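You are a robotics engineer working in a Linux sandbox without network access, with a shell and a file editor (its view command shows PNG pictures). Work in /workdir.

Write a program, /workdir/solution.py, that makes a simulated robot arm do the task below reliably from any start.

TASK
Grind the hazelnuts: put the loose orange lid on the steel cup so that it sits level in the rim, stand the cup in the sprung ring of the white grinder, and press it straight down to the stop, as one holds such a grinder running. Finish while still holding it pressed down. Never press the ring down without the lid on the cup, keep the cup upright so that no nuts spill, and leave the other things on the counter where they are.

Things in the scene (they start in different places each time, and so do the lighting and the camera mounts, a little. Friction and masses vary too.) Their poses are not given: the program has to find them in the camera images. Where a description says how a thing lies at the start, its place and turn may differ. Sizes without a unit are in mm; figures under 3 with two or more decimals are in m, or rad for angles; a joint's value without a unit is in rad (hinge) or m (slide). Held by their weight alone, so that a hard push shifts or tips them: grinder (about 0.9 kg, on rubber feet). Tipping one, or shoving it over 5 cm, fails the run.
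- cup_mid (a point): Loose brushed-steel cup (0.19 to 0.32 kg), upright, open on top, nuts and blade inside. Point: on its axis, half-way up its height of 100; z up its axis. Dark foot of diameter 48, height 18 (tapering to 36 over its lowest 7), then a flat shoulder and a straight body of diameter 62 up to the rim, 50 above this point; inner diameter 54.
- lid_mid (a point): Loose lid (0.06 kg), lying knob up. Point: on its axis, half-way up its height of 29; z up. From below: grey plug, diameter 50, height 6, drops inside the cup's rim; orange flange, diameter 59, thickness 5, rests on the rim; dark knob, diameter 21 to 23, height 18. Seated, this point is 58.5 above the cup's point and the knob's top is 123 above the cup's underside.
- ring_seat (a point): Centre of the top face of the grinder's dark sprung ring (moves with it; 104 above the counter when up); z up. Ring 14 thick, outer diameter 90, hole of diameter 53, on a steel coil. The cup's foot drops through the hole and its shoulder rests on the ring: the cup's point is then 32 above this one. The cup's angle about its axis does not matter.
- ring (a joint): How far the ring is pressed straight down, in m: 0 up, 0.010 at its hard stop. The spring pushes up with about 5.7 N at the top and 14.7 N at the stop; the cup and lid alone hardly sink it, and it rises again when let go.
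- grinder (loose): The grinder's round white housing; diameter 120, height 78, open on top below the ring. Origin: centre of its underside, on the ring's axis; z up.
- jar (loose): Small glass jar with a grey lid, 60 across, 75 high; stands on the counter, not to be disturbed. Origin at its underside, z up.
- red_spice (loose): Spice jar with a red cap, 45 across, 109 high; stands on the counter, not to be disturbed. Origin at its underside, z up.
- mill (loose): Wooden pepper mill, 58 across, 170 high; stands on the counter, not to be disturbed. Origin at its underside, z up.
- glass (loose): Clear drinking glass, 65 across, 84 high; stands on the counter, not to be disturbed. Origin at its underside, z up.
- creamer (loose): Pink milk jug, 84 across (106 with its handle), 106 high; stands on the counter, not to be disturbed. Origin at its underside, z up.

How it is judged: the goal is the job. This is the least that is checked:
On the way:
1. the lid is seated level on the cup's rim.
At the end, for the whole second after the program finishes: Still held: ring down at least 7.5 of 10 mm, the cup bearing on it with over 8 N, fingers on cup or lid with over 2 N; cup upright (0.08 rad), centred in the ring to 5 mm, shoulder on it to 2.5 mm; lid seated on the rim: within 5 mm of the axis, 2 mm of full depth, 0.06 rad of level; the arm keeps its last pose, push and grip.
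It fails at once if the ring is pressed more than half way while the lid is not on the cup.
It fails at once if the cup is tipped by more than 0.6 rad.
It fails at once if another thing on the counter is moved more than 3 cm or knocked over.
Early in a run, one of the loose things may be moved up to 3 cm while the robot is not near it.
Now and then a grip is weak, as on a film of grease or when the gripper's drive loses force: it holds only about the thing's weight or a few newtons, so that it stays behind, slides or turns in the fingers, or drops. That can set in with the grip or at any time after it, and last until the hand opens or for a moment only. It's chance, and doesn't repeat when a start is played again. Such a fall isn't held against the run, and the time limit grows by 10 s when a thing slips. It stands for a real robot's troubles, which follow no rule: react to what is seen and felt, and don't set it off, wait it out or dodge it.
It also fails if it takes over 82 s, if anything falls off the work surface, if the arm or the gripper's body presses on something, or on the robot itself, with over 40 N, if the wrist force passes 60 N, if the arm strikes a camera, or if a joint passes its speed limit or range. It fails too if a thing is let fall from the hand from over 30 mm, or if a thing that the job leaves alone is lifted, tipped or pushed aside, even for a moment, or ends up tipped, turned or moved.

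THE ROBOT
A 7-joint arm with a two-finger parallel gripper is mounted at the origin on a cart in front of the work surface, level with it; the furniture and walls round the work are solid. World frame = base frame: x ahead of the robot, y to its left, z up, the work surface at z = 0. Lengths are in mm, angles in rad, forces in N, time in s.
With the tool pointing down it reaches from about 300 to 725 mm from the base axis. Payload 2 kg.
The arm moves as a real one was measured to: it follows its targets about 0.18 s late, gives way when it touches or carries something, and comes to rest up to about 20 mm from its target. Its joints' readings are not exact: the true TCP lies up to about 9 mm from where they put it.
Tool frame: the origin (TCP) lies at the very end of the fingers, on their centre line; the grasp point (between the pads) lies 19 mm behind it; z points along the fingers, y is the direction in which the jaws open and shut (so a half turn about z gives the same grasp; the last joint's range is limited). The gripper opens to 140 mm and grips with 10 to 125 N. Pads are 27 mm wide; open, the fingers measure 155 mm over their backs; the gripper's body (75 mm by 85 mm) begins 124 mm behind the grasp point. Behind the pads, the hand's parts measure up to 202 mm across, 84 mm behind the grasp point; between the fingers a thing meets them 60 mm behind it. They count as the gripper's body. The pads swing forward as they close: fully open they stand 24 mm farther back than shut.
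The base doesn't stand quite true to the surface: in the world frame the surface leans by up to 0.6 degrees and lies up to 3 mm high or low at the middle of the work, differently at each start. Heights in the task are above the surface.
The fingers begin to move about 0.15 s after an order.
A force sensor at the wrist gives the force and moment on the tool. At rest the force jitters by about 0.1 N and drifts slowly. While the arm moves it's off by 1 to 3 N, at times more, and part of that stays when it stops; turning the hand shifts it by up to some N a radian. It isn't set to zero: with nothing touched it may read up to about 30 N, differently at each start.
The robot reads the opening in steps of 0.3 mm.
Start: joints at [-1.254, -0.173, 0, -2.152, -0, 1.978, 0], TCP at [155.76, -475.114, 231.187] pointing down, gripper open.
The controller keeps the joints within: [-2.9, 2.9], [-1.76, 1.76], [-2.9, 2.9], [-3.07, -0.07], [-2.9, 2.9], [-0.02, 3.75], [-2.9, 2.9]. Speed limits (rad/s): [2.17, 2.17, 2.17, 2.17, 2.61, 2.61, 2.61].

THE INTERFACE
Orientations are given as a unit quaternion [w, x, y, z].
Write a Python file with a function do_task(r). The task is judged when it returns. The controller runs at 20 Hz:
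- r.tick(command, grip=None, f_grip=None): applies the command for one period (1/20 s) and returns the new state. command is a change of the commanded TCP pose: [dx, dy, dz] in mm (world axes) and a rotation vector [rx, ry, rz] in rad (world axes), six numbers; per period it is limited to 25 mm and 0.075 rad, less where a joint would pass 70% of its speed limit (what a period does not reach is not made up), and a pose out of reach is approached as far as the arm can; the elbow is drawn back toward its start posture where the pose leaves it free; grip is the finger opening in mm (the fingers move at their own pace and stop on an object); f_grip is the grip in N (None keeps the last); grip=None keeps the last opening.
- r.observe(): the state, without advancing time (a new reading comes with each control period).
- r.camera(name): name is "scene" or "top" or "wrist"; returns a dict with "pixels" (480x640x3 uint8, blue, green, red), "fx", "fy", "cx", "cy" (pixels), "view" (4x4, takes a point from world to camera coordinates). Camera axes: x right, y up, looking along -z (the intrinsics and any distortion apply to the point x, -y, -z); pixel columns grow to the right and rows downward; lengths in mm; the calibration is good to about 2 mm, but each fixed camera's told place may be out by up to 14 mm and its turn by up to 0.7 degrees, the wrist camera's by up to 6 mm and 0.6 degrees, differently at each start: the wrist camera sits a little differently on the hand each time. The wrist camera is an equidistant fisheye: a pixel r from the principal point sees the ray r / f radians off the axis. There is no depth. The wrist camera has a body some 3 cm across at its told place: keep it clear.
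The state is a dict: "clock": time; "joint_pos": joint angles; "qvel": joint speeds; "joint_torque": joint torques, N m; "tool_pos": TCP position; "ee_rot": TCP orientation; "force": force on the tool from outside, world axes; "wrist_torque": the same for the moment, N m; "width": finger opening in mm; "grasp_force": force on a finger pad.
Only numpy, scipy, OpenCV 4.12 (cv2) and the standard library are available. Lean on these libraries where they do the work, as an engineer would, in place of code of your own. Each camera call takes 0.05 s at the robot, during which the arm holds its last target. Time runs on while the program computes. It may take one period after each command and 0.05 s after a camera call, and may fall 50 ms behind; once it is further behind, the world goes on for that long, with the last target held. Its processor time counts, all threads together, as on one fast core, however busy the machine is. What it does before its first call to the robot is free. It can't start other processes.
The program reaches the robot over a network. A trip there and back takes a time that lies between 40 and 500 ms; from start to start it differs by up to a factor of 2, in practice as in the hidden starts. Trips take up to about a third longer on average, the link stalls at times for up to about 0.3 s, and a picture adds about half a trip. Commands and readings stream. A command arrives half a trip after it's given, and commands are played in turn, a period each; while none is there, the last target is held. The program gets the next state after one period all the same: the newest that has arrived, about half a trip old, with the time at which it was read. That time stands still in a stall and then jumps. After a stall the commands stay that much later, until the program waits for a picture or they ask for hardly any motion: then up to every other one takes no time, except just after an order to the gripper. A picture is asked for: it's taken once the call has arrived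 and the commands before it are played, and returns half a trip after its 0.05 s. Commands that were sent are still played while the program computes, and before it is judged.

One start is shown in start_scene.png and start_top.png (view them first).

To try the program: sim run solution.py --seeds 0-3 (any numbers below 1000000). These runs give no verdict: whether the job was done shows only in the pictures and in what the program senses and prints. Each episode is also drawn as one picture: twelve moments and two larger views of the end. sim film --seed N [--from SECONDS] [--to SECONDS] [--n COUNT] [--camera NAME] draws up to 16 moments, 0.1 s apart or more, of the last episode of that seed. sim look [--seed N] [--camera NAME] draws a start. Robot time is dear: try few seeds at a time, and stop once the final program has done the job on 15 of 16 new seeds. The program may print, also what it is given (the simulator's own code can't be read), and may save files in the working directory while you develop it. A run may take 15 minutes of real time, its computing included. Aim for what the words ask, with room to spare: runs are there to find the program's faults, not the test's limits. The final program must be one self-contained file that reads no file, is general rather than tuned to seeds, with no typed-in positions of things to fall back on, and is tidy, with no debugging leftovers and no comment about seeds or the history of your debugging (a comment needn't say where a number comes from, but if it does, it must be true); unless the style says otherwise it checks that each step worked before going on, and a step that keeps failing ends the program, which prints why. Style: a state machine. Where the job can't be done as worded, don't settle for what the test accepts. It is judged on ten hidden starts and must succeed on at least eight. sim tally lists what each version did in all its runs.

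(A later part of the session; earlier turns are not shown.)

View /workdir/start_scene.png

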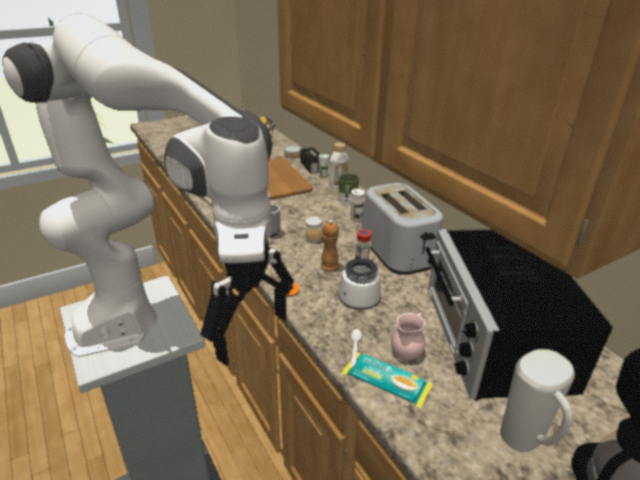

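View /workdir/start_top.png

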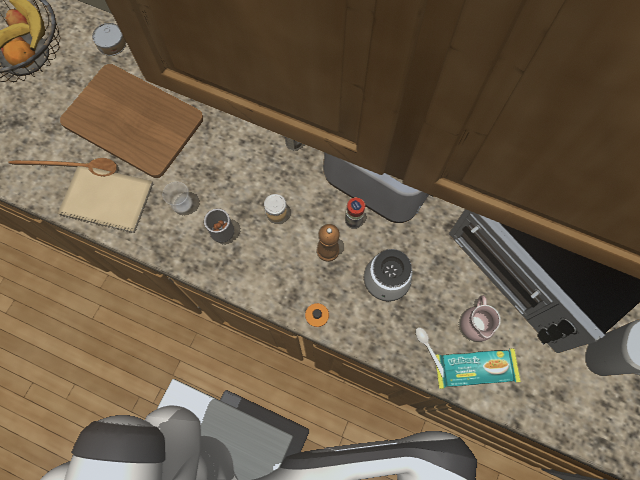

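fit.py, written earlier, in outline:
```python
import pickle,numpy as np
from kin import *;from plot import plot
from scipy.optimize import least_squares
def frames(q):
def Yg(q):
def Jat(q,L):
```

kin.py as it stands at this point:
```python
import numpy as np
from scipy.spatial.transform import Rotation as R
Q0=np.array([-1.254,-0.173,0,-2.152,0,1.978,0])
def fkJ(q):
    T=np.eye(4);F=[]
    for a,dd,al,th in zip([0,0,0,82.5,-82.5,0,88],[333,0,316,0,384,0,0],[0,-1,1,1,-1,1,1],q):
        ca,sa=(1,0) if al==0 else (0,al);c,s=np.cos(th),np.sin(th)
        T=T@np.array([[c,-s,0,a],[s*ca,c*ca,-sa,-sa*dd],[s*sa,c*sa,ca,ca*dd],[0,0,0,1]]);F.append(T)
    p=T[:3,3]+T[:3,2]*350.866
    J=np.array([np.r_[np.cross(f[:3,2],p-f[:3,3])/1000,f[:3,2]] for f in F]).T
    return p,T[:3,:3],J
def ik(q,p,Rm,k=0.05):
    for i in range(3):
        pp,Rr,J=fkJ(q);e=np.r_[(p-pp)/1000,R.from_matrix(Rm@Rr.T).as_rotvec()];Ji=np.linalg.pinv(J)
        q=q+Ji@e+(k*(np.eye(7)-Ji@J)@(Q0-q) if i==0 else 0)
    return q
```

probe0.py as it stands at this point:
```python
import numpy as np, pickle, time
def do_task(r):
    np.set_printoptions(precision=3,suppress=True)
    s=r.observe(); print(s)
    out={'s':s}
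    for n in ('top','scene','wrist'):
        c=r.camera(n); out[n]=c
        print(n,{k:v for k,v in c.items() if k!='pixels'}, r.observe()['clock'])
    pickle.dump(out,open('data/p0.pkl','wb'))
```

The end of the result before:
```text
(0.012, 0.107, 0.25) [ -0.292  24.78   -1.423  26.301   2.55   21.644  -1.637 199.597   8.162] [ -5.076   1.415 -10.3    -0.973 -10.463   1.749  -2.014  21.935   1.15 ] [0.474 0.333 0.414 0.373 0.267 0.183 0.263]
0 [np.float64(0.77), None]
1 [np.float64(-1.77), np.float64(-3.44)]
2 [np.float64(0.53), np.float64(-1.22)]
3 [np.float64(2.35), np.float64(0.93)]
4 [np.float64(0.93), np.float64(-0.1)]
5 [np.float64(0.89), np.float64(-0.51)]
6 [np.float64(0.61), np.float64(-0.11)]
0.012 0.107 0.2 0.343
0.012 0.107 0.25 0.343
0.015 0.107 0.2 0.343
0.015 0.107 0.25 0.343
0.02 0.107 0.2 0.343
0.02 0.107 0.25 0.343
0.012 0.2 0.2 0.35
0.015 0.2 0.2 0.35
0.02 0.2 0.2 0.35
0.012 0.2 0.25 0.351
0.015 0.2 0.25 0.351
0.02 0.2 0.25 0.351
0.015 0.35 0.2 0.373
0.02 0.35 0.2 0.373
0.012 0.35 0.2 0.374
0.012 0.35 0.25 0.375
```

```bash
cd /workdir; cat > fit2.py <<'E'
from fit import *
import kin
def ikw(q,p,Rm,k,w):
    for i in range(2):
        pp,Rr,J=fkJ(q);e=np.r_[(p-pp)/1000,R.from_matrix(Rm@Rr.T).as_rotvec()];Ji=np.linalg.pinv(J)
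        q=q+Ji@e+(k*(np.eye(7)-Ji@J)@(w*(Q0-q)) if i==0 else 0)
    return q
if __name__=='__main__':
  best=None
  for w in([0,0,1,0,0,0,0],[0,1,1,1,1,1,0],[0,1,1,1,0,0,0]):
   for kn in(.02,.03,.04,.05):
    q=Q0.copy();QD=[]
    for p,qq,s in log:q=ikw(q,p,R.from_quat(qq).as_matrix(),kn,np.array(w));QD.append(q)
    QD=np.array(QD);print(w,kn,(QD-Q)[[60,85,120,160,250,600],2])
    for L in(.107,):
      J=np.array([Jat(q,L) for q in Q])
      for d in(.2,.225,.25):
        E=np.array([np.interp(t-d,ti,QD[:,k]) for k in range(7)]).T-Q
        def reg(E):
            a=E[:,:,None]*np.eye(7);JE=np.einsum('nij,nj->ni',J,E)
            return np.concatenate([a,np.einsum('nij,ni->nj',J[:,:3],JE[:,:3])[...,None],np.einsum('nij,ni->nj',J[:,3:],JE[:,3:])[...,None]],2)
        A=np.concatenate([reg(E),reg(-V),Y],2)[10:].reshape(-1,46);b=T[10:].ravel()
        x=np.linalg.lstsq(A,b,rcond=1e-6)[0];res=(A@x-b).reshape(-1,7)
        if best is None or res.std()<best[0]:best=(res.std(),x,res,(w,kn,L,d))
  print(best[3],best[1][:9],best[1][9:18],best[2].std(0))
  tau=T-Y@best[1][18:]
  for k in range(7):print(k,[np.median(tau[m,k]).round(2) if m.any() else None for m in((V[:,k]>.015)&(V[:,k]<.08),(V[:,k]<-.015)&(V[:,k]>-.08))])
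E
python3 fit2.py
```

```text
[0, 0, 1, 0, 0, 0, 0] 0.02 [0.15  0.069 0.099 0.104 0.054 0.006]
[0, 0, 1, 0, 0, 0, 0] 0.03 [0.118 0.005 0.019 0.026 0.004 0.003]
[0, 0, 1, 0, 0, 0, 0] 0.04 [ 0.09  -0.046 -0.037 -0.02  -0.015  0.003]
[0, 0, 1, 0, 0, 0, 0] 0.05 [ 0.065 -0.088 -0.076 -0.046 -0.023  0.003]
[0, 1, 1, 1, 1, 1, 0] 0.02 [0.13  0.045 0.077 0.084 0.04  0.002]
[0, 1, 1, 1, 1, 1, 0] 0.03 [ 0.092 -0.022 -0.003  0.009 -0.005  0.   ]
[0, 1, 1, 1, 1, 1, 0] 0.04 [ 0.06  -0.075 -0.056 -0.033 -0.021 -0.   ]
[0, 1, 1, 1, 1, 1, 0] 0.05 [ 0.033 -0.116 -0.093 -0.056 -0.027 -0.   ]
[0, 1, 1, 1, 0, 0, 0] 0.02 [0.146 0.065 0.096 0.102 0.053 0.006]
[0, 1, 1, 1, 0, 0, 0] 0.03 [0.113 0.001 0.017 0.024 0.003 0.003]
[0, 1, 1, 1, 0, 0, 0] 0.04 [ 0.085 -0.05  -0.039 -0.021 -0.015  0.003]
[0, 1, 1, 1, 0, 0, 0] 0.05 [ 0.06  -0.092 -0.078 -0.047 -0.023  0.003]
([0, 1, 1, 1, 0, 0, 0], 0.04, 0.107, 0.225) [ 31.937  29.873  36.907  23.435  30.456  25.641  10.309 293.393  12.482] [ 4.374  6.453  5.881  3.921  2.332  1.378  1.049 14.872  1.351] [0.22  0.217 0.222 0.198 0.058 0.061 0.033]
0 [np.float64(0.77), None]
1 [np.float64(0.24), np.float64(-1.7)]
2 [np.float64(1.34), np.float64(-0.36)]
3 [np.float64(1.32), np.float64(-0.17)]
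4 [np.float64(0.95), np.float64(-0.71)]
5 [np.float64(0.78), np.float64(-0.69)]
6 [np.float64(0.32), np.float64(-0.35)]
```

```bash
cd /workdir; cat > a5.py <<'E'
import pickle,numpy as np,cv2
from scipy.spatial.transform import Rotation as R
np.set_printoptions(precision=3,suppress=True,linewidth=200)
log,pics=pickle.load(open('data/p1.pkl','rb'));D={p[0]:p for p in pics}
l2,p2=pickle.load(open('data/p2.pkl','rb'))
for p in (D['cup'],D['ring'],p2[-1]):
    s=p[2];T=np.eye(4);T[:3,:3]=R.from_quat(s['ee_rot'],scalar_first=True).as_matrix();T[:3,3]=s['tool_pos'];print(np.linalg.inv(p[1]['view']@T)[:3],[p[1][k] for k in('fx','fy','cx','cy')])
def z(p,x,y,g=1):
    im=p[1]['pixels'][y:y+150,x:x+150];im=(255*(im/255.)**g).astype('u1');return cv2.resize(im,None,fx=4,fy=4,interpolation=cv2.INTER_CUBIC)
cv2.imwrite('o.png',np.vstack([np.hstack([z(D['cup'],240,165),z(D['ring'],250,130,.7),z(D['lid'],230,180)]),np.hstack([z(D['lid'],430,190,.7),z(D['cup'],280,240,.4),z(p2[-1],280,230,.4)])]))
E
python3 a5.py
```

View /workdir/o.png

```text
[[   0.      -0.967   -0.253  -84.26 ]
 [  -1.       0.      -0.      25.169]
 [   0.       0.253   -0.967 -224.07 ]] [371.64829954431775, 371.64829954431775, 317.9972469188377, 234.9685282576748]
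[[   0.      -0.967   -0.253  -84.247]
 [  -1.       0.      -0.001   25.176]
 [   0.001    0.253   -0.967 -224.145]] [371.64829954431775, 371.64829954431775, 317.9972469188377, 234.9685282576748]
[[   0.      -0.967   -0.253  -84.265]
 [  -1.       0.      -0.      25.17 ]
 [   0.       0.253   -0.967 -224.073]] [371.64829954431775, 371.64829954431775, 317.9972469188377, 234.9685282576748]
```

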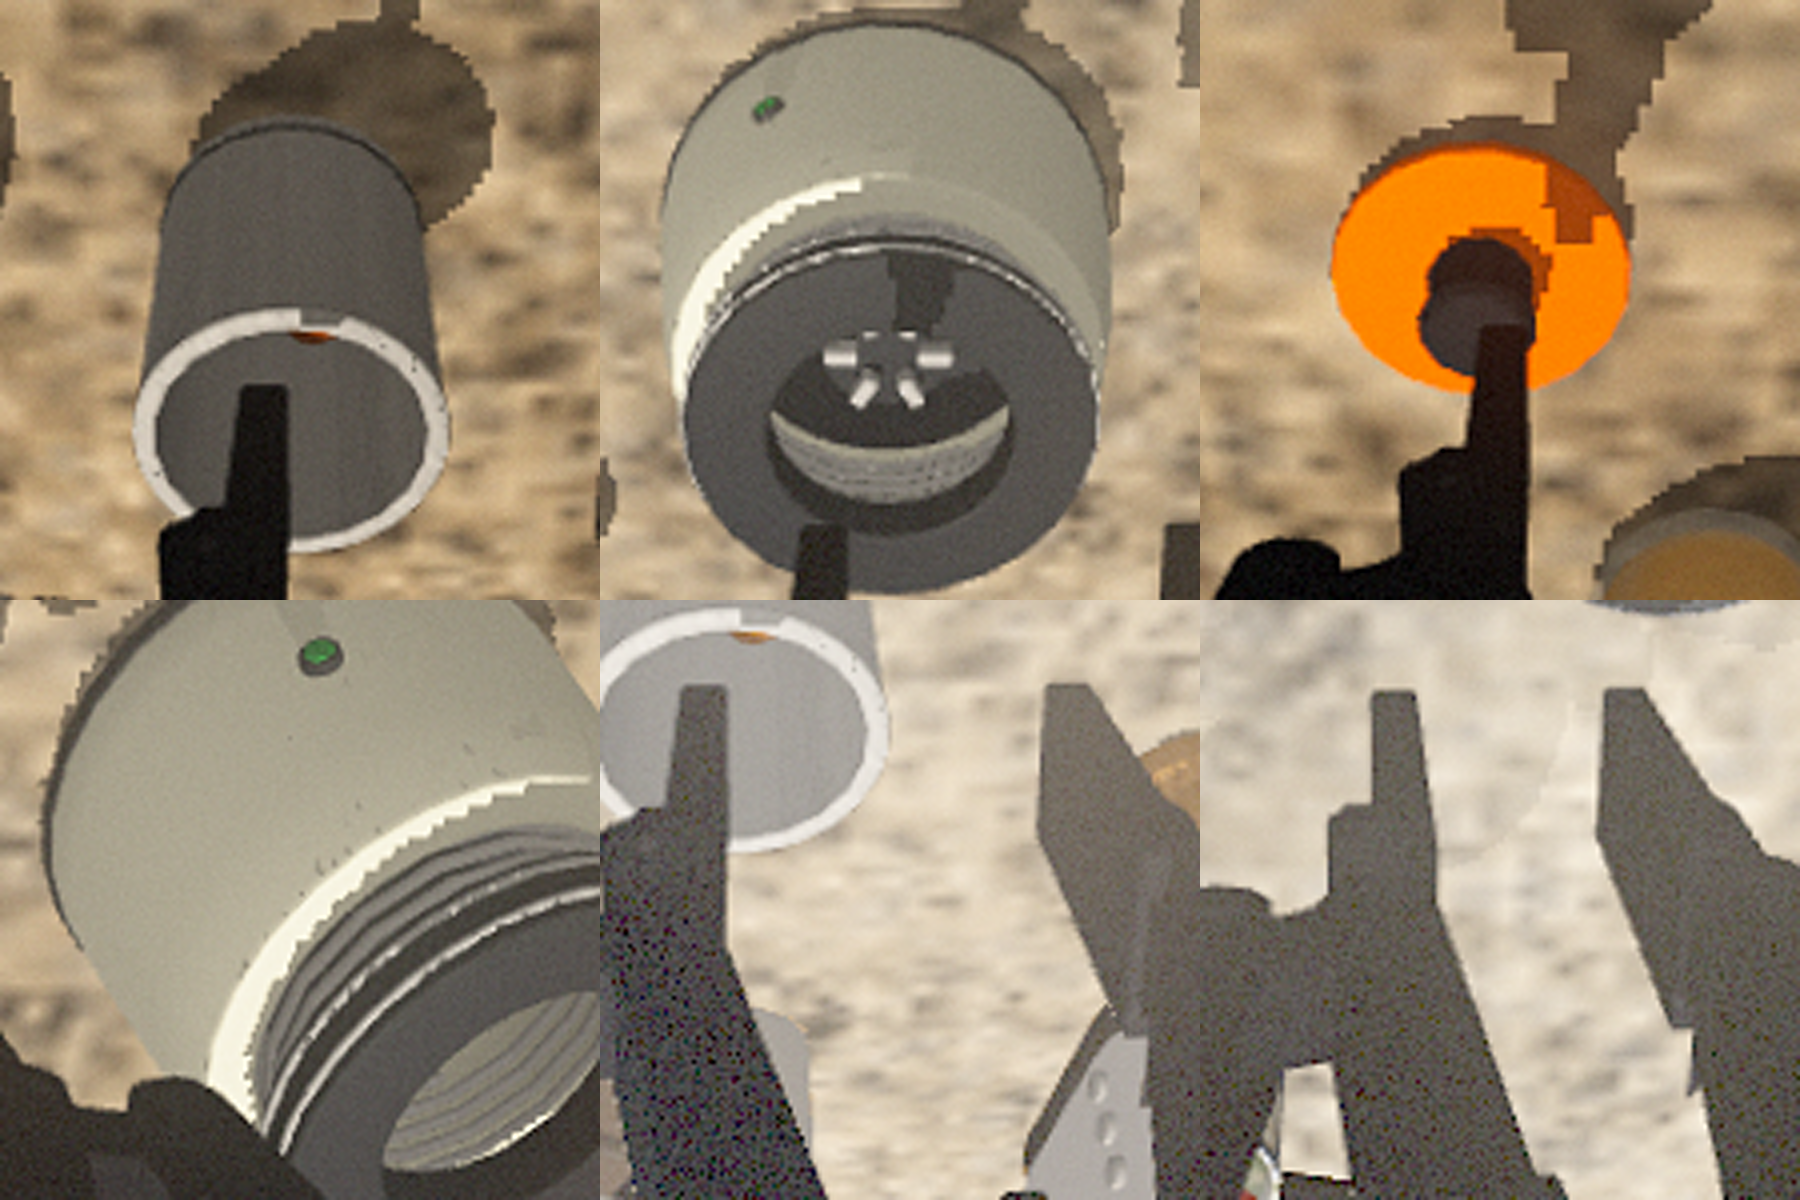

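```bash
cd /workdir; mkdir -p wr; for s in $(seq 1 24); do p=$(sim look --seed $s --camera wrist | awk '{print $2}'); mv $p wr/$s.png; done; cat > a6.py <<'E'
import pickle,numpy as np,cv2
from scipy.spatial.transform import Rotation as R
log,pics=pickle.load(open('data/p1.pkl','rb'));D={p[0]:p for p in pics}
d=pickle.load(open('data/p0.pkl','rb'))
def rect(c,s):
    T=np.eye(4);T[:3,:3]=R.from_quat(s['ee_rot'],scalar_first=True).as_matrix();T[:3,3]=s['tool_pos'];V=c['view']@T
    Z,Y=np.meshgrid(np.arange(20,-160,-.25),np.arange(115,-115,-.25),indexing='ij');P=np.stack([0*Z-13.5,Y,Z,0*Z+1],-1)@V.T
    rr=np.hypot(P[...,0],P[...,1]);k=np.arctan2(rr,-P[...,2])/rr*c['fx']
    im=cv2.remap((255*(c['pixels']/255.)**.5).astype('u1'),(c['cx']+k*P[...,0]).astype('f4'),(c['cy']-k*P[...,1]).astype('f4'),1)
    for z in range(0,-160,-20):cv2.line(im,(0,(20-z)*4),(920,(20-z)*4),(255,255,0));cv2.putText(im,str(z),(0,(20-z)*4),0,.5,(0,0,255))
    for y in range(-100,101,20):cv2.line(im,((115-y)*4,0),((115-y)*4,720),(255,255,0));cv2.putText(im,str(y),((115-y)*4,15),0,.5,(0,0,255))
    return im
cv2.imwrite('o.png',np.vstack([np.hstack([rect(d['wrist'],d['s']),rect(*D['b'][1:3])]),np.hstack([rect(*D['closed'][1:3]),cv2.resize(np.vstack([np.hstack([cv2.imread(f'wr/{3*j+i+1}.png')[200:] for i in range(3)]) for j in range(5)]),(920,720))])]))
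E
python3 a6.py
```

View /workdir/o.png

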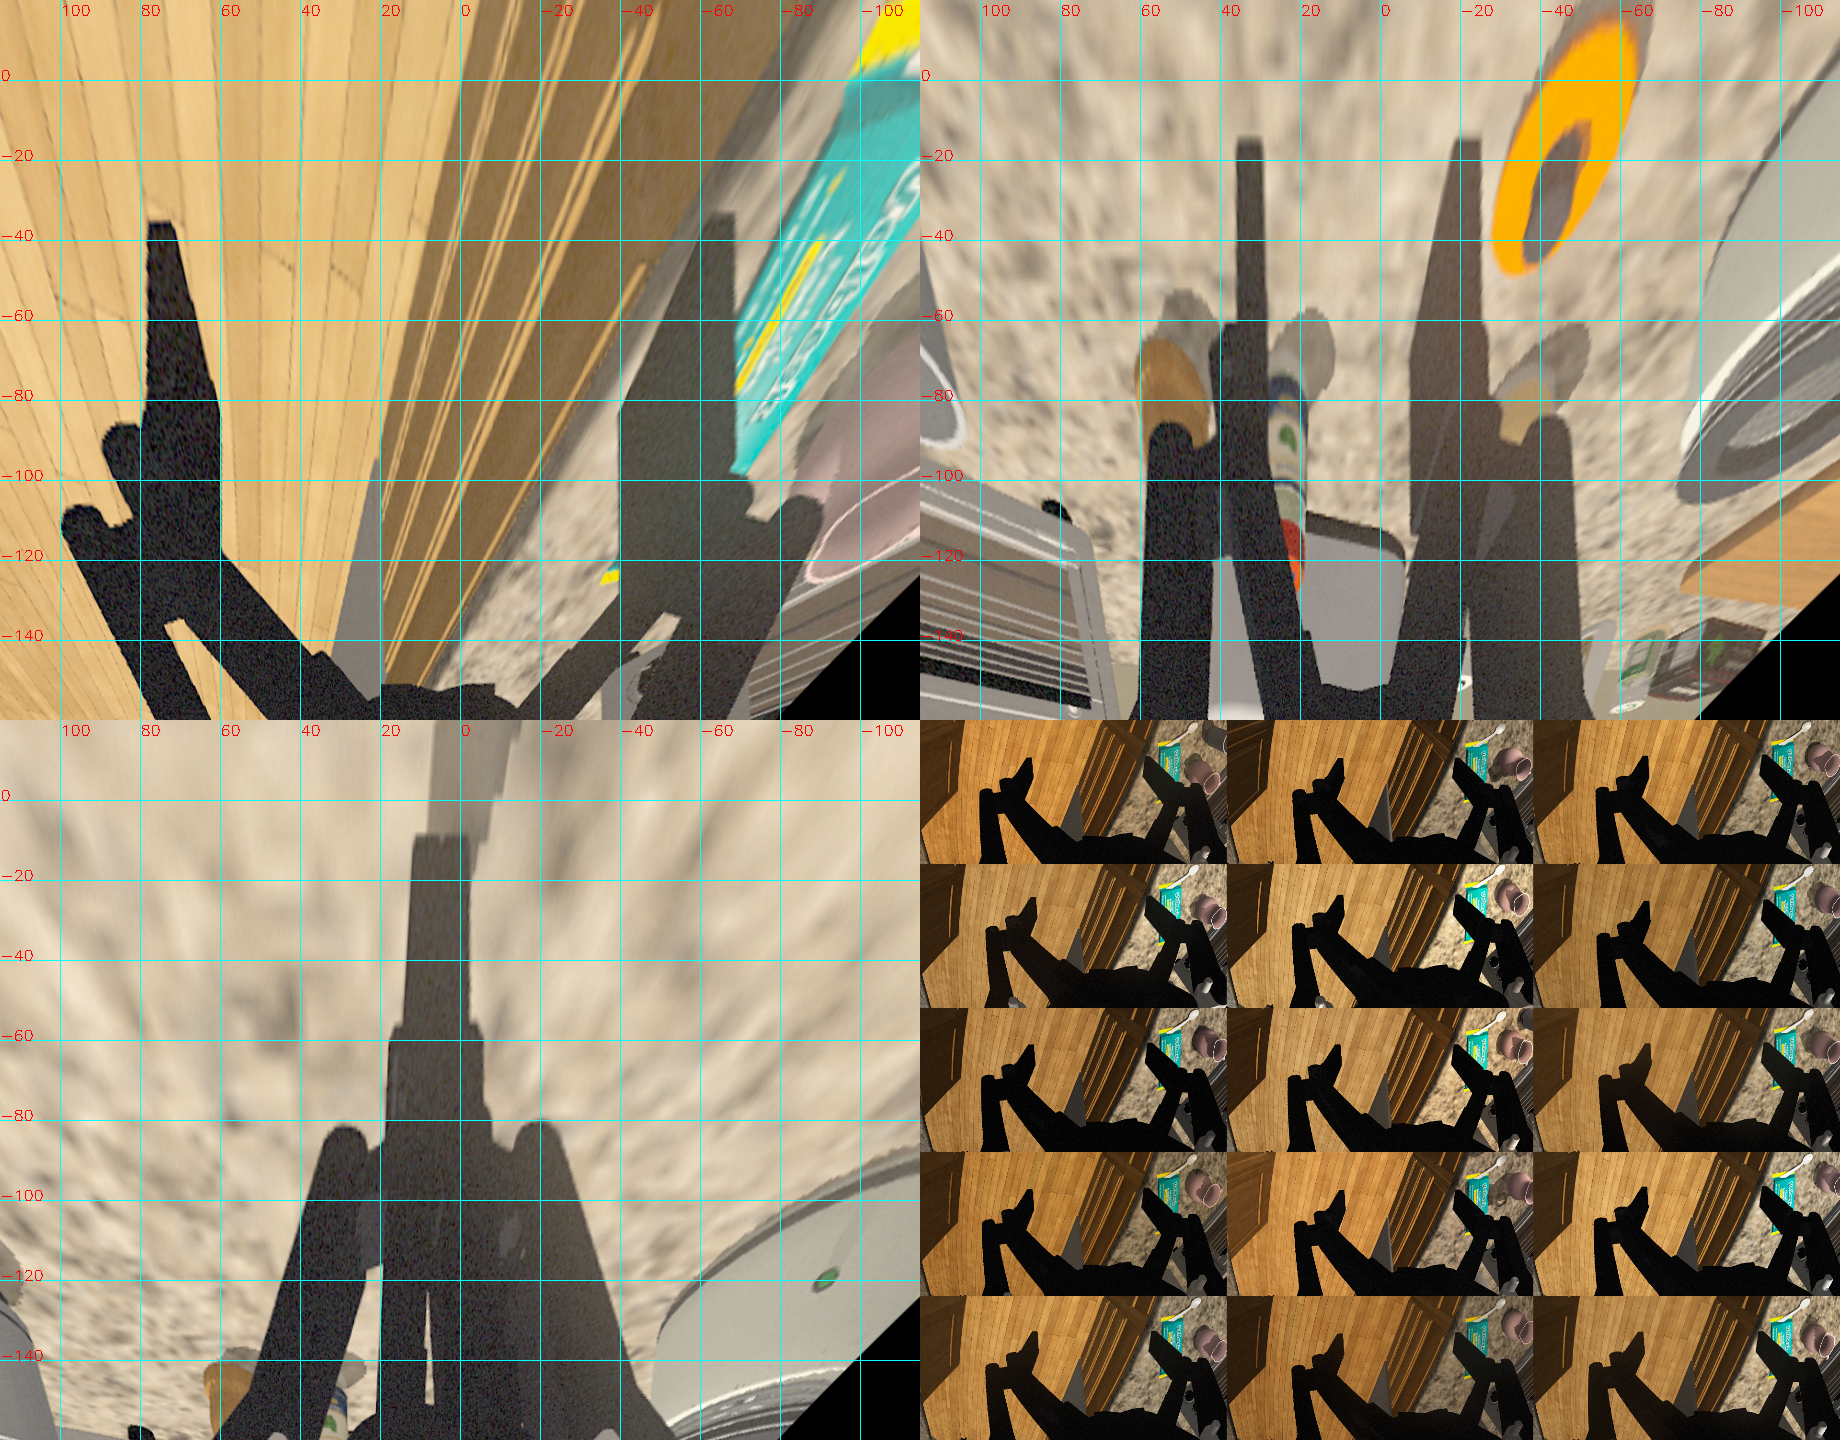

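```bash
cd /workdir; mkdir -p src; cat > src/0_head.py <<'E'
"""Put the lid on the cup, stand the cup in the grinder's ring and hold it pressed down.

The top camera gives a rough map of the counter.  The wrist camera, calibrated against the
fingers, measures each part just before it is handled.  The hand's yaw and lean are chosen to
clear the neighbours and the wall cabinet.  The job itself is the state machine in `Job`.
Lengths are in mm, angles in rad, forces in N; poses are in the frame of the arm's readings.
"""
from collections import deque, namedtuple

import cv2
import numpy as np
from scipy.optimize import least_squares
from scipy.spatial.transform import Rotation

cv2.setNumThreads(1)

DT = 0.05
UP = np.array([0.0, 0.0, 1.0])

# Heights above each part's underside, and radii.
FLANGE_LOW, FLANGE_TOP, KNOB_TOP, FLANGE_R = 6.0, 11.0, 29.0, 29.5
SHOULDER, RIM, CUP_R, BORE_R = 18.0, 100.0, 31.0, 27.0
RING_TOP, RING_R, HOLE_R, HOUSING_R = 104.0, 45.0, 26.5, 60.0
LID_SEAT = RIM - FLANGE_LOW          # seated lid above the cup's underside
CUP_SEAT = RING_TOP - SHOULDER       # seated cup above the grinder's underside

# Each thing as upright cylinders (radius, height).
SHAPES = {
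    "lid": [(30, 11), (12, 29)],
    "cup": [(31, 100)],
    "grinder": [(60, 78), (47, 104)],
    "jar": [(30, 75)],
    "red_spice": [(23, 109)],
    "mill": [(29, 170)],
    "glass": [(33, 84)],
    "creamer": [(46, 106)],
}

# The kitchen's fixed furniture.
COUNTER = (375.0, 730.0, -540.0, 480.0)      # stretch of counter that is searched: x, x, y, y
CABINET_X, CABINET_Z = 650.0, 360.0          # lower front edge of the wall cabinets
APPLIANCES_X, APPLIANCES_Z = 725.0, 220.0    # front and top of the toaster and the oven


class StepFailed(Exception):
    """A step's check did not pass; `resume` names the state to try next."""

    def __init__(self, why, resume):
        super().__init__(why)
        self.resume = resume


def frame(position, rotation=None):
    pose = np.eye(4)
    pose[:3, 3] = position
    if rotation is not None:
        pose[:3, :3] = rotation.as_matrix()
    return pose


def apply(pose, points):
    return points @ pose[:3, :3].T + pose[:3, 3]


def tilt_of(pose):
    return float(np.arccos(np.clip(pose[2, 2], -1, 1)))


def hand_rotation(yaw, lean):
    """Fingers down, jaws level, the wrist leaning back (to the camera's side) by `lean`."""
    return Rotation.from_euler("ZYX", [yaw, -lean, np.pi])


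def pad_retreat(width):
    """How far the finger tips stand behind the TCP; the pads swing on 100 mm links."""
    return 100.0 * (1.0 - np.sqrt(1.0 - (width / 200.0 - 0.049) ** 2))


def hand_boxes(width):
    """The gripper in the tool frame, as boxes (x0, x1, y0, y1, z0, z1)."""
    y, z = width / 2, -pad_retreat(width)
    knuckle = max(y + 31, 63)
    half = [(-13.5, 13.5, y, y + 7.5, z - 66, z),
            (-13.5, 13.5, y, y + 14, z - 76, z - 44),
            (-19, 19, y - 4, y + 33, z - 105, z - 70),
            (-19, 19, y / 2 - 4, (y + 35 + knuckle) / 2, -140, z - 100),
            (-38, 38, 0, knuckle, -200, -140)]
    return half + [(x0, x1, -y1, -y0, z0, z1) for x0, x1, y0, y1, z0, z1 in half]


def box_points(box, step):
    axes = [np.linspace(a, b, int(np.ceil((b - a) / step)) + 1) for a, b in np.reshape(box, (3, 2))]
    return np.stack(np.meshgrid(*axes), -1).reshape(-1, 3)


def circle(radius, height, angles):
    return np.c_[radius * np.cos(angles), radius * np.sin(angles), np.full(len(angles), height)]


E
cat > src/1_vision.py <<'E'
# ------------------------------------------------------------------------------ pictures

class View:
    """One picture with its camera model."""

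    def __init__(self, shot, fisheye):
        self.bgr = shot["pixels"].astype(np.float32)
        self.focal = np.array([shot["fx"], -shot["fy"]])
        self.centre = np.array([shot["cx"], shot["cy"]])
        self.view = np.array(shot["view"], float)
        self.fisheye = fisheye
        self.hidden = np.zeros(self.bgr.shape[:2], np.uint8)

    @property
    def eye(self):
        return np.linalg.inv(self.view)[:3, 3]

    def project(self, points):
        p = apply(self.view, points)
        if self.fisheye:
            off = np.hypot(p[..., 0], p[..., 1]) + 1e-9
            scale = np.arctan2(off, -p[..., 2]) / off
        else:
            scale = -1.0 / p[..., 2]
        return self.centre + self.focal * p[..., :2] * scale[..., None]

    def hide(self, points):
        """Marks the convex body spanned by `points` as blocking the view."""
        hull = cv2.convexHull(self.project(points).round().astype(np.int32))
        cv2.fillConvexPoly(self.hidden, hull, 1)
        cv2.polylines(self.hidden, [hull], True, 1, 5)

    def sample(self, pixels):
        """Colours at `pixels` (rows x columns x 2), and which of them can be seen."""
        at = pixels.astype(np.float32)
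        blocked = cv2.remap(self.hidden, at, None, cv2.INTER_NEAREST, borderValue=1)
        return cv2.remap(self.bgr, at, None, cv2.INTER_LINEAR), blocked == 0


def brightness(bgr):
    return np.log(bgr.mean(-1) + 15.0)


def warmth(bgr):
    """0 for grey, about 0.2 for the counter, 0.6 and more for the lid; shadows hardly change it."""
    return (bgr[..., 2] - bgr[..., 0]) / (bgr[..., 2] + bgr[..., 0] + 12.0)


def ramp(value, zero, one):
    return np.clip((value - zero) / (one - zero), 0, 1)


# ------------------------------------------------------------------- finding things roughly

class Plan:
    """A picture redrawn as seen from above at chosen heights, on which round marks are scored."""

    CELL, PAD = 2.0, 70.0

    def __init__(self, view, area, floor):
        self.view, self.floor, self.layers = view, floor, {}
        x0, x1, y0, y1 = area
        self.x, self.y = np.meshgrid(np.arange(x0 - self.PAD, x1 + self.PAD, self.CELL),
                                     np.arange(y0 - self.PAD, y1 + self.PAD, self.CELL), indexing="ij")
        self.inside = (self.x >= x0) & (self.x <= x1) & (self.y >= y0) & (self.y <= y1)
        bgr, seen = self.level(0)
        self.counter = np.median(bgr[seen], 0) if seen.any() else np.ones(3)

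    def level(self, height):
        points = np.dstack([self.x, self.y, np.full_like(self.x, self.floor + height)])
        return self.view.sample(self.view.project(points))

    def layer(self, height):
        if height not in self.layers:
            bgr, seen = self.level(height)
            log = np.log((bgr + 6) / (self.counter + 6))
            red, yellow = log[..., 2] - log[..., 1], log[..., 1] - log[..., 0]
            light = brightness(bgr) - brightness(self.counter)
            warm = warmth(bgr)
            self.layers[height] = {
                "seen": seen.astype(np.float32),
                "light": light,
                "dark": ramp(light, -0.1, -0.5),
                "pale": ramp(light, -0.15, 0.2),
                "grey": ramp(warm - warmth(self.counter), -0.02, -0.09) * ramp(red, 0.12, 0.04),
                "orange": ramp(warm, 0.4, 0.58) * ramp(yellow, 0.25, 0.5),
                "brown": ramp(red, 0.12, 0.25) * ramp(yellow, 0.1, 0.25) * ramp(red - yellow, 0.5, 0.3),
                "red": ramp(red - yellow, 0.3, 0.6) * ramp(red, 0.4, 0.7),
                "pink": ramp(red - yellow, 0.1, 0.2) * ramp(red, 0.02, 0.1) * ramp(yellow, 0.0, -0.08),
            }
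        return self.layers[height]

    def kernel(self, inner, outer):
        n = int(outer / self.CELL) + 1
        dx, dy = np.mgrid[-n:n + 1, -n:n + 1] * self.CELL
        r = np.hypot(dx, dy) + 1e-6
        weight = np.clip(np.minimum(r - inner, outer - r) / self.CELL + 0.5, 0, 1)
        return weight / weight.sum(), dx / r, dy / r

    def mean(self, height, weight, total):
        """Averages over the visible part of a mark, of which at least 60 % should be visible."""
        return total / np.maximum(cv2.filter2D(self.layer(height)["seen"], -1, weight), 0.6)

    def band(self, feature, height, inner, outer):
        """Share of the ring between two radii that shows `feature`."""
        layer, (weight, _, _) = self.layer(height), self.kernel(inner, outer)
        return self.mean(height, weight, cv2.filter2D(np.float32(layer[feature] * layer["seen"]), -1, weight))

    def edge(self, height, radius):
        """How consistently it gets brighter outwards across a circle, -1 to 1."""
        layer, (weight, ux, uy) = self.layer(height), self.kernel(radius - 1, radius + 1)
        gx, gy = np.gradient(np.float32(layer["light"]))
        norm = layer["seen"] / (np.hypot(gx, gy) + 0.04)
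        return self.mean(height, weight, cv2.filter2D(gx * norm, -1, weight * ux)
                         + cv2.filter2D(gy * norm, -1, weight * uy))

    def score(self, name):
        band, edge = self.band, self.edge
        if name == "lid":
            return (band("orange", 10, 16, 27) - band("orange", 10, 34, 42)
                    - 0.5 * band("orange", 20, -2, 8))
        if name == "red_spice":
            return band("red", 104, 12, 21) - band("red", 104, 30, 38)
        if name == "creamer":
            return band("pink", 60, -2, 40) - band("pink", 60, 55, 65)
        if name == "mill":
            return (band("brown", 30, -2, 24) + band("brown", 145, -2, 20)
                    - band("brown", 85, 50, 62)) / 2
        if name == "grinder":
            return (0.4 * band("dark", 104, 29, 43) + 0.4 * band("grey", 104, 29, 43)
                    + 0.4 * edge(104, 45) + 0.4 * band("grey", 30, 40, 58) - 0.6 * band("grey", 0, 64, 69))
        if name == "cup":
            return (0.5 * edge(100, 26) - 0.4 * edge(100, 32)
                    + 0.3 * band("grey", 100, 20, 31) + 0.2 * band("dark", 100, -2, 24)
                    - 0.4 * band("grey", 50, 48, 58))
        if name == "jar":
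            return (band("grey", 75, -2, 23) * band("pale", 75, -2, 23) * 0.6
                    - 0.6 * edge(75, 27) - 0.3 * band("grey", 75, 33, 42))
        return (0.4 * (edge(84, 29) - edge(84, 35)) + 0.6 * band("grey", 6, -2, 24)
                + 0.2 * band("grey", 84, -2, 32) - 0.5 * band("grey", 45, 52, 62))

    def find(self, name, others):
        """Best place for a thing that does not overlap the `others`: (position, score)."""
        free = self.inside.copy()
        for other, at in others.items():
            free &= np.hypot(self.x - at[0], self.y - at[1]) > SHAPES[name][0][0] + SHAPES[other][0][0] - 14
        score = np.where(free, self.score(name), -1.0)
        best = np.unravel_index(np.argmax(score), score.shape)
        return np.array([self.x[best], self.y[best], self.floor]), float(score[best])


# Things in the order in which they are searched for, each with the score that counts as found.
FOUND = {"lid": 0.45, "red_spice": 0.3, "creamer": 0.3, "mill": 0.4,
         "grinder": 0.5, "cup": 0.45, "jar": 0.45, "glass": 0.3}


E
cat > topcal.py <<'E'
# recover the top camera's pose for the calibration-less 'look' pictures (offline testing only)
import pickle,numpy as np,cv2
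c=pickle.load(open('data/p0.pkl','rb'))['top'];K=np.array([[c['fx'],0,c['cx']],[0,c['fy'],c['cy']],[0,0,1]])
S=cv2.SIFT_create();k0,d0=S.detectAndCompute(c['pixels'],None);V=np.linalg.inv(c['view'])
def hit(u,v):
    dd=V[:3,:3]@np.array([(u-c['cx'])/c['fx'],-(v-c['cy'])/c['fy'],-1]);return V[:3,3]-dd*V[2,3]/dd[2]
P=np.array([hit(*k.pt) for k in k0]);ok=(P[:,0]>370)&(P[:,0]<810);P,d0=P[ok],d0[ok];out={}
for s in range(1,200):
    im=cv2.imread(f'tops/{s}.png') if __import__('os').path.exists(f'tops/{s}.png') else None
    if im is None:continue
    k,d=S.detectAndCompute(im,None);m=[a for a,b in cv2.BFMatcher().knnMatch(d0,d,2) if a.distance<.75*b.distance]
    _,rv,t,inl=cv2.solvePnPRansac(P[[a.queryIdx for a in m]],np.array([k[a.trainIdx].pt for a in m]),K,None,reprojectionError=1.5)
    M=np.eye(4);M[:3,:3]=cv2.Rodrigues(rv)[0];M[:3,3]=t[:,0];out[s]=dict(c,pixels=im,view=np.diag([1,-1,-1,1])@M)
pickle.dump(out,open('data/tops.pkl','wb'))
E
python3 topcal.py; cat > ttop.py <<'E'
import pickle,time,sys
exec(open('src/0_head.py').read()+open('src/1_vision.py').read())
T=pickle.load(open('data/tops.pkl','rb'));ims=[];L={}
for s,c in T.items():
    t=time.process_time();v=View(c,False);p=Plan(v,COUNTER,0);th={};row=''
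    for n in FOUND:
        at,sc=p.find(n,th);_,s2=p.find(n,dict(th,**{n:at}));th[n]=at;row+=f' {n[:3]} {sc:.2f}/{s2:.2f}'+('!' if sc-s2<.12 or sc<FOUND[n] else ' ')
    print(s,row);L[s]=th
    im=p.level(0)[0].astype('u1');im=c['pixels'].copy();im=cv2.resize(im,None,fx=1.3,fy=1.3)
    for (n,at),col in zip(th.items(),[(255,0,0),(0,255,255),(255,0,255),(255,255,255),(0,255,0),(0,0,255),(255,255,0),(0,128,255)]):
        r,h=SHAPES[n][-1 if n=='grinder' else 0];cv2.polylines(im,[(1.3*v.project(at+circle(r+5,h,np.linspace(0,6.28,30)))).round().astype('i4')],True,col,1)
    M=cv2.getRotationMatrix2D((430,338),24,1.0);ims.append(cv2.putText(cv2.warpAffine(im,M,(832,624))[215:435,150:730].copy(),str(s),(5,20),0,.6,(0,255,255),2))
pickle.dump(L,open('data/layouts.pkl','wb'))
o=int(sys.argv[1]) if len(sys.argv)>1 else 0
for k in (0,1): cv2.imwrite(f'm{k+1}.png',np.vstack([np.hstack(ims[o+24*k+3*j:o+24*k+3*j+3]) for j in range(8)]))
print(time.process_time()-t)
E
python3 ttop.py
```

View /workdir/m1.png

```text
1  lid 0.98/0.08  red 0.93/0.21  cre 0.50/0.00  mil 0.81/0.68  gri 1.28/0.68  cup 1.08/0.48  jar 1.05/0.72  gla 0.88/0.70 
2  lid 0.91/0.05  red 0.91/0.20  cre 0.54/0.01  mil 0.80/0.61  gri 1.30/0.67  cup 1.16/0.41  jar 1.09/0.65  gla 0.85/0.73!
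3  lid 0.79/0.05  red 0.89/0.20  cre 0.47/0.01  mil 0.81/0.68  gri 1.23/0.68  cup 1.13/0.40  jar 1.09/0.70  gla 0.95/0.72 
4  lid 0.51/0.06  red 0.92/0.21  cre 0.69/0.01  mil 0.92/0.54  gri 1.34/0.69  cup 1.15/0.44  jar 1.09/0.60  gla 0.76/0.72!
5  lid 0.68/0.04  red 0.92/0.20  cre 0.71/0.02  mil 0.90/0.49  gri 1.31/0.77  cup 1.12/0.44  jar 1.07/0.70  gla 0.86/0.72 
6  lid 0.43/0.00! red 0.90/0.16  cre 0.52/0.01  mil 0.65/0.61! gri 1.09/0.75  cup 1.11/0.44  jar 1.10/0.59  gla 0.76/0.72!
7  lid 0.54/0.07  red 0.92/0.21  cre 0.58/0.01  mil 0.90/0.64  gri 1.32/0.81  cup 1.14/0.46  jar 1.09/0.54  gla 0.92/0.71 
8  lid 0.63/0.06  red 0.93/0.21  cre 0.69/0.01  mil 0.92/0.45  gri 1.20/0.81  cup 1.18/0.42  jar 1.08/0.61  gla 0.84/0.71 
9  lid 0.27/0.06! red 0.93/0.20  cre 0.68/0.01  mil 0.90/0.59  gri 1.03/0.84  cup 1.16/0.44  jar 1.08/0.69  gla 0.84/0.72!
10  lid 0.73/0.06  red 0.90/0.21  cre 0.41/0.01  mil 0.72/0.62! gri 1.33/0.61  cup 1.01/0.44  jar 1.05/0.76  gla 0.85/0.72 
11  lid 0.94/0.06  red 0.91/0.21  cre 0.49/0.01  mil 0.77/0.67! gri 1.34/0.70  cup 1.14/0.40  jar 1.10/0.63  gla 0.89/0.76 
12  lid 0.61/0.06  red 0.92/0.21  cre 0.54/0.01  mil 0.88/0.67  gri 1.25/0.69  cup 1.16/0.44  jar 1.10/0.64  gla 0.89/0.72 
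13  lid 0.68/0.03  red 0.88/0.17  cre 0.38/0.01  mil 0.59/0.57! gri 1.17/0.63  cup 1.04/0.41  jar 1.08/0.73  gla 0.85/0.72 
14  lid 0.98/0.06  red 0.92/0.22  cre 0.50/0.00  mil 0.86/0.68  gri 1.29/0.60  cup 1.09/0.38  jar 1.06/0.75  gla 0.88/0.72 
15  lid 0.36/0.01! red 0.89/0.16  cre 0.44/0.01  mil 0.51/0.46! gri 1.16/0.71  cup 1.08/0.41  jar 1.09/0.61  gla 0.78/0.71!
16  lid 0.70/0.06  red 0.93/0.18  cre 0.73/0.01  mil 0.91/0.57  gri 1.30/0.74  cup 1.16/0.45  jar 1.05/0.63  gla 0.87/0.72 
17  lid 0.56/0.05  red 0.89/0.15  cre 0.33/0.01  mil 0.47/0.47! gri 1.13/0.70  cup 1.09/0.41  jar 1.07/0.70  gla 0.85/0.73 
18  lid 0.95/0.07  red 0.89/0.18  cre 0.55/0.01  mil 0.85/0.69  gri 1.31/0.65  cup 1.10/0.39  jar 1.06/0.73  gla 0.86/0.71 
19  lid 0.78/0.06  red 0.90/0.20  cre 0.49/0.00  mil 0.82/0.44  gri 1.28/0.68  cup 1.13/0.44  jar 1.07/0.75  gla 0.85/0.71 
20  lid 0.93/0.03  red 0.88/0.21  cre 0.14/0.00! mil 0.59/0.53! gri 1.28/0.53  cup 1.03/0.47  jar 1.01/0.84  gla 0.93/0.72 
21  lid 0.50/0.04  red 0.90/0.15  cre 0.55/0.01  mil 0.63/0.46  gri 1.34/0.73  cup 1.14/0.42  jar 1.08/0.64  gla 0.83/0.73!
22  lid 0.47/0.04  red 0.91/0.18  cre 0.66/0.00  mil 0.91/0.48  gri 1.37/0.77  cup 1.14/0.41  jar 1.10/0.63  gla 0.83/0.73!
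23  lid 0.99/0.07  red 0.91/0.19  cre 0.44/0.01  mil 0.82/0.66  gri 1.26/0.57  cup 1.13/0.40  jar 1.04/0.64  gla 0.97/0.73 
24  lid 0.06/0.06! red 0.92/0.21  cre 0.76/0.01  mil 0.92/0.70  gri 1.31/0.75  cup 1.16/0.49  jar 1.06/0.50  gla 0.87/0.73 
25  lid 0.54/0.03  red 0.87/0.15  cre 0.19/0.01! mil 0.55/0.52! gri 1.31/0.60  cup 1.11/0.44  jar 1.09/0.75  gla 0.87/0.69 
26  lid 0.53/0.02  red 0.90/0.18  cre 0.41/0.01  mil 0.69/0.64! gri 1.26/0.64  cup 1.11/0.37  jar 1.08/0.73  gla 0.84/0.71 
27  lid 0.84/0.06  red 0.92/0.20  cre 0.55/0.01  mil 0.86/0.58  gri 1.32/0.77  cup 1.11/0.44  jar 1.08/0.69  gla 0.90/0.71 
28  lid 0.63/0.05  red 0.90/0.21  cre 0.52/0.01  mil 0.85/0.69  gri 1.26/0.82  cup 1.16/0.48  jar 1.08/0.68  gla 0.92/0.72 
29  lid 0.95/0.07  red 0.92/0.20  cre 0.53/0.00  mil 0.84/0.61  gri 1.37/0.64  cup 1.10/0.42  jar 1.07/0.74  gla 0.94/0.70 
30  lid 0.87/0.05  red 0.90/0.21  cre 0.48/0.01  mil 0.79/0.63  gri 1.33/0.68  cup 1.07/0.42  jar 1.06/0.80  gla 0.82/0.72!
31  lid 0.12/0.04! red 0.93/0.21  cre 0.62/0.00  mil 0.82/0.46  gri 1.01/0.85  cup 1.18/0.46  jar 1.09/0.61  gla 0.91/0.73 
32  lid 0.65/0.06  red 0.92/0.18  cre 0.69/0.02  mil 0.93/0.71  gri 1.34/0.77  cup 1.15/0.45  jar 1.09/0.53  gla 0.76/0.73!
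33  lid 0.75/0.05  red 0.93/0.20  cre 0.65/0.02  mil 0.91/0.70  gri 1.36/0.70  cup 1.15/0.43  jar 1.07/0.64  gla 0.73/0.68!
34  lid 0.50/0.01  red 0.87/0.13  cre 0.26/0.01! mil 0.46/0.43! gri 1.12/0.76  cup 1.10/0.46  jar 1.06/0.68  gla 0.81/0.71!
35  lid 0.42/0.02! red 0.86/0.15  cre 0.37/0.00  mil 0.49/0.46! gri 1.28/0.64  cup 1.12/0.36  jar 1.08/0.52  gla 0.84/0.70 
36  lid 0.43/0.02! red 0.92/0.15  cre 0.57/0.01  mil 0.54/0.41  gri 1.25/0.77  cup 1.12/0.38  jar 1.08/0.66  gla 0.75/0.71!
37  lid 0.46/0.06  red 0.93/0.20  cre 0.59/0.01  mil 0.90/0.66  gri 1.31/0.70  cup 1.13/0.41  jar 1.09/0.58  gla 0.82/0.71!
38  lid 0.56/0.01  red 0.91/0.15  cre 0.52/0.01  mil 0.58/0.51! gri 1.28/0.83  cup 1.09/0.42  jar 1.08/0.56  gla 0.83/0.71 
39  lid 0.76/0.07  red 0.91/0.20  cre 0.63/0.01  mil 0.93/0.45  gri 1.30/0.74  cup 1.16/0.42  jar 1.08/0.74  gla 0.82/0.71!
40  lid 0.37/0.03! red 0.91/0.18  cre 0.37/0.01  mil 0.56/0.54! gri 1.14/0.73  cup 1.14/0.43  jar 1.07/0.65  gla 0.80/0.71!
41  lid 0.77/0.04  red 0.87/0.15  cre 0.26/0.00! mil 0.64/0.59! gri 1.21/0.66  cup 1.02/0.36  jar 1.07/0.71  gla 0.89/0.70 
42  lid 0.06/0.01! red 0.88/0.12  cre 0.39/0.01  mil 0.48/0.48! gri 0.92/0.71  cup 1.10/0.42  jar 1.10/0.65  gla 0.74/0.72!
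43  lid 0.62/0.05  red 0.93/0.21  cre 0.67/0.01  mil 0.91/0.45  gri 1.30/0.70  cup 1.13/0.42  jar 1.07/0.71  gla 0.90/0.74 
44  lid 0.99/0.06  red 0.91/0.20  cre 0.45/0.00  mil 0.80/0.45  gri 1.30/0.60  cup 1.15/0.53  jar 1.07/0.77  gla 0.87/0.70 
45  lid 0.99/0.06  red 0.90/0.19  cre 0.41/0.01  mil 0.72/0.64! gri 1.34/0.69  cup 1.11/0.44  jar 1.09/0.70  gla 0.90/0.75 
46  lid 0.67/0.07  red 0.93/0.20  cre 0.26/0.01! mil 0.91/0.51  gri 1.30/0.76  cup 1.06/0.44  jar 1.07/0.71  gla 0.87/0.73 
47  lid 0.66/0.04  red 0.92/0.21  cre 0.55/0.01  mil 0.88/0.69  gri 1.28/0.67  cup 1.14/0.41  jar 1.09/0.68  gla 0.90/0.72 
48  lid 0.82/0.06  red 0.92/0.22  cre 0.67/0.00  mil 0.85/0.45  gri 1.32/0.77  cup 1.14/0.47  jar 1.09/0.71  gla 0.90/0.74 
2.1682039029999913
```

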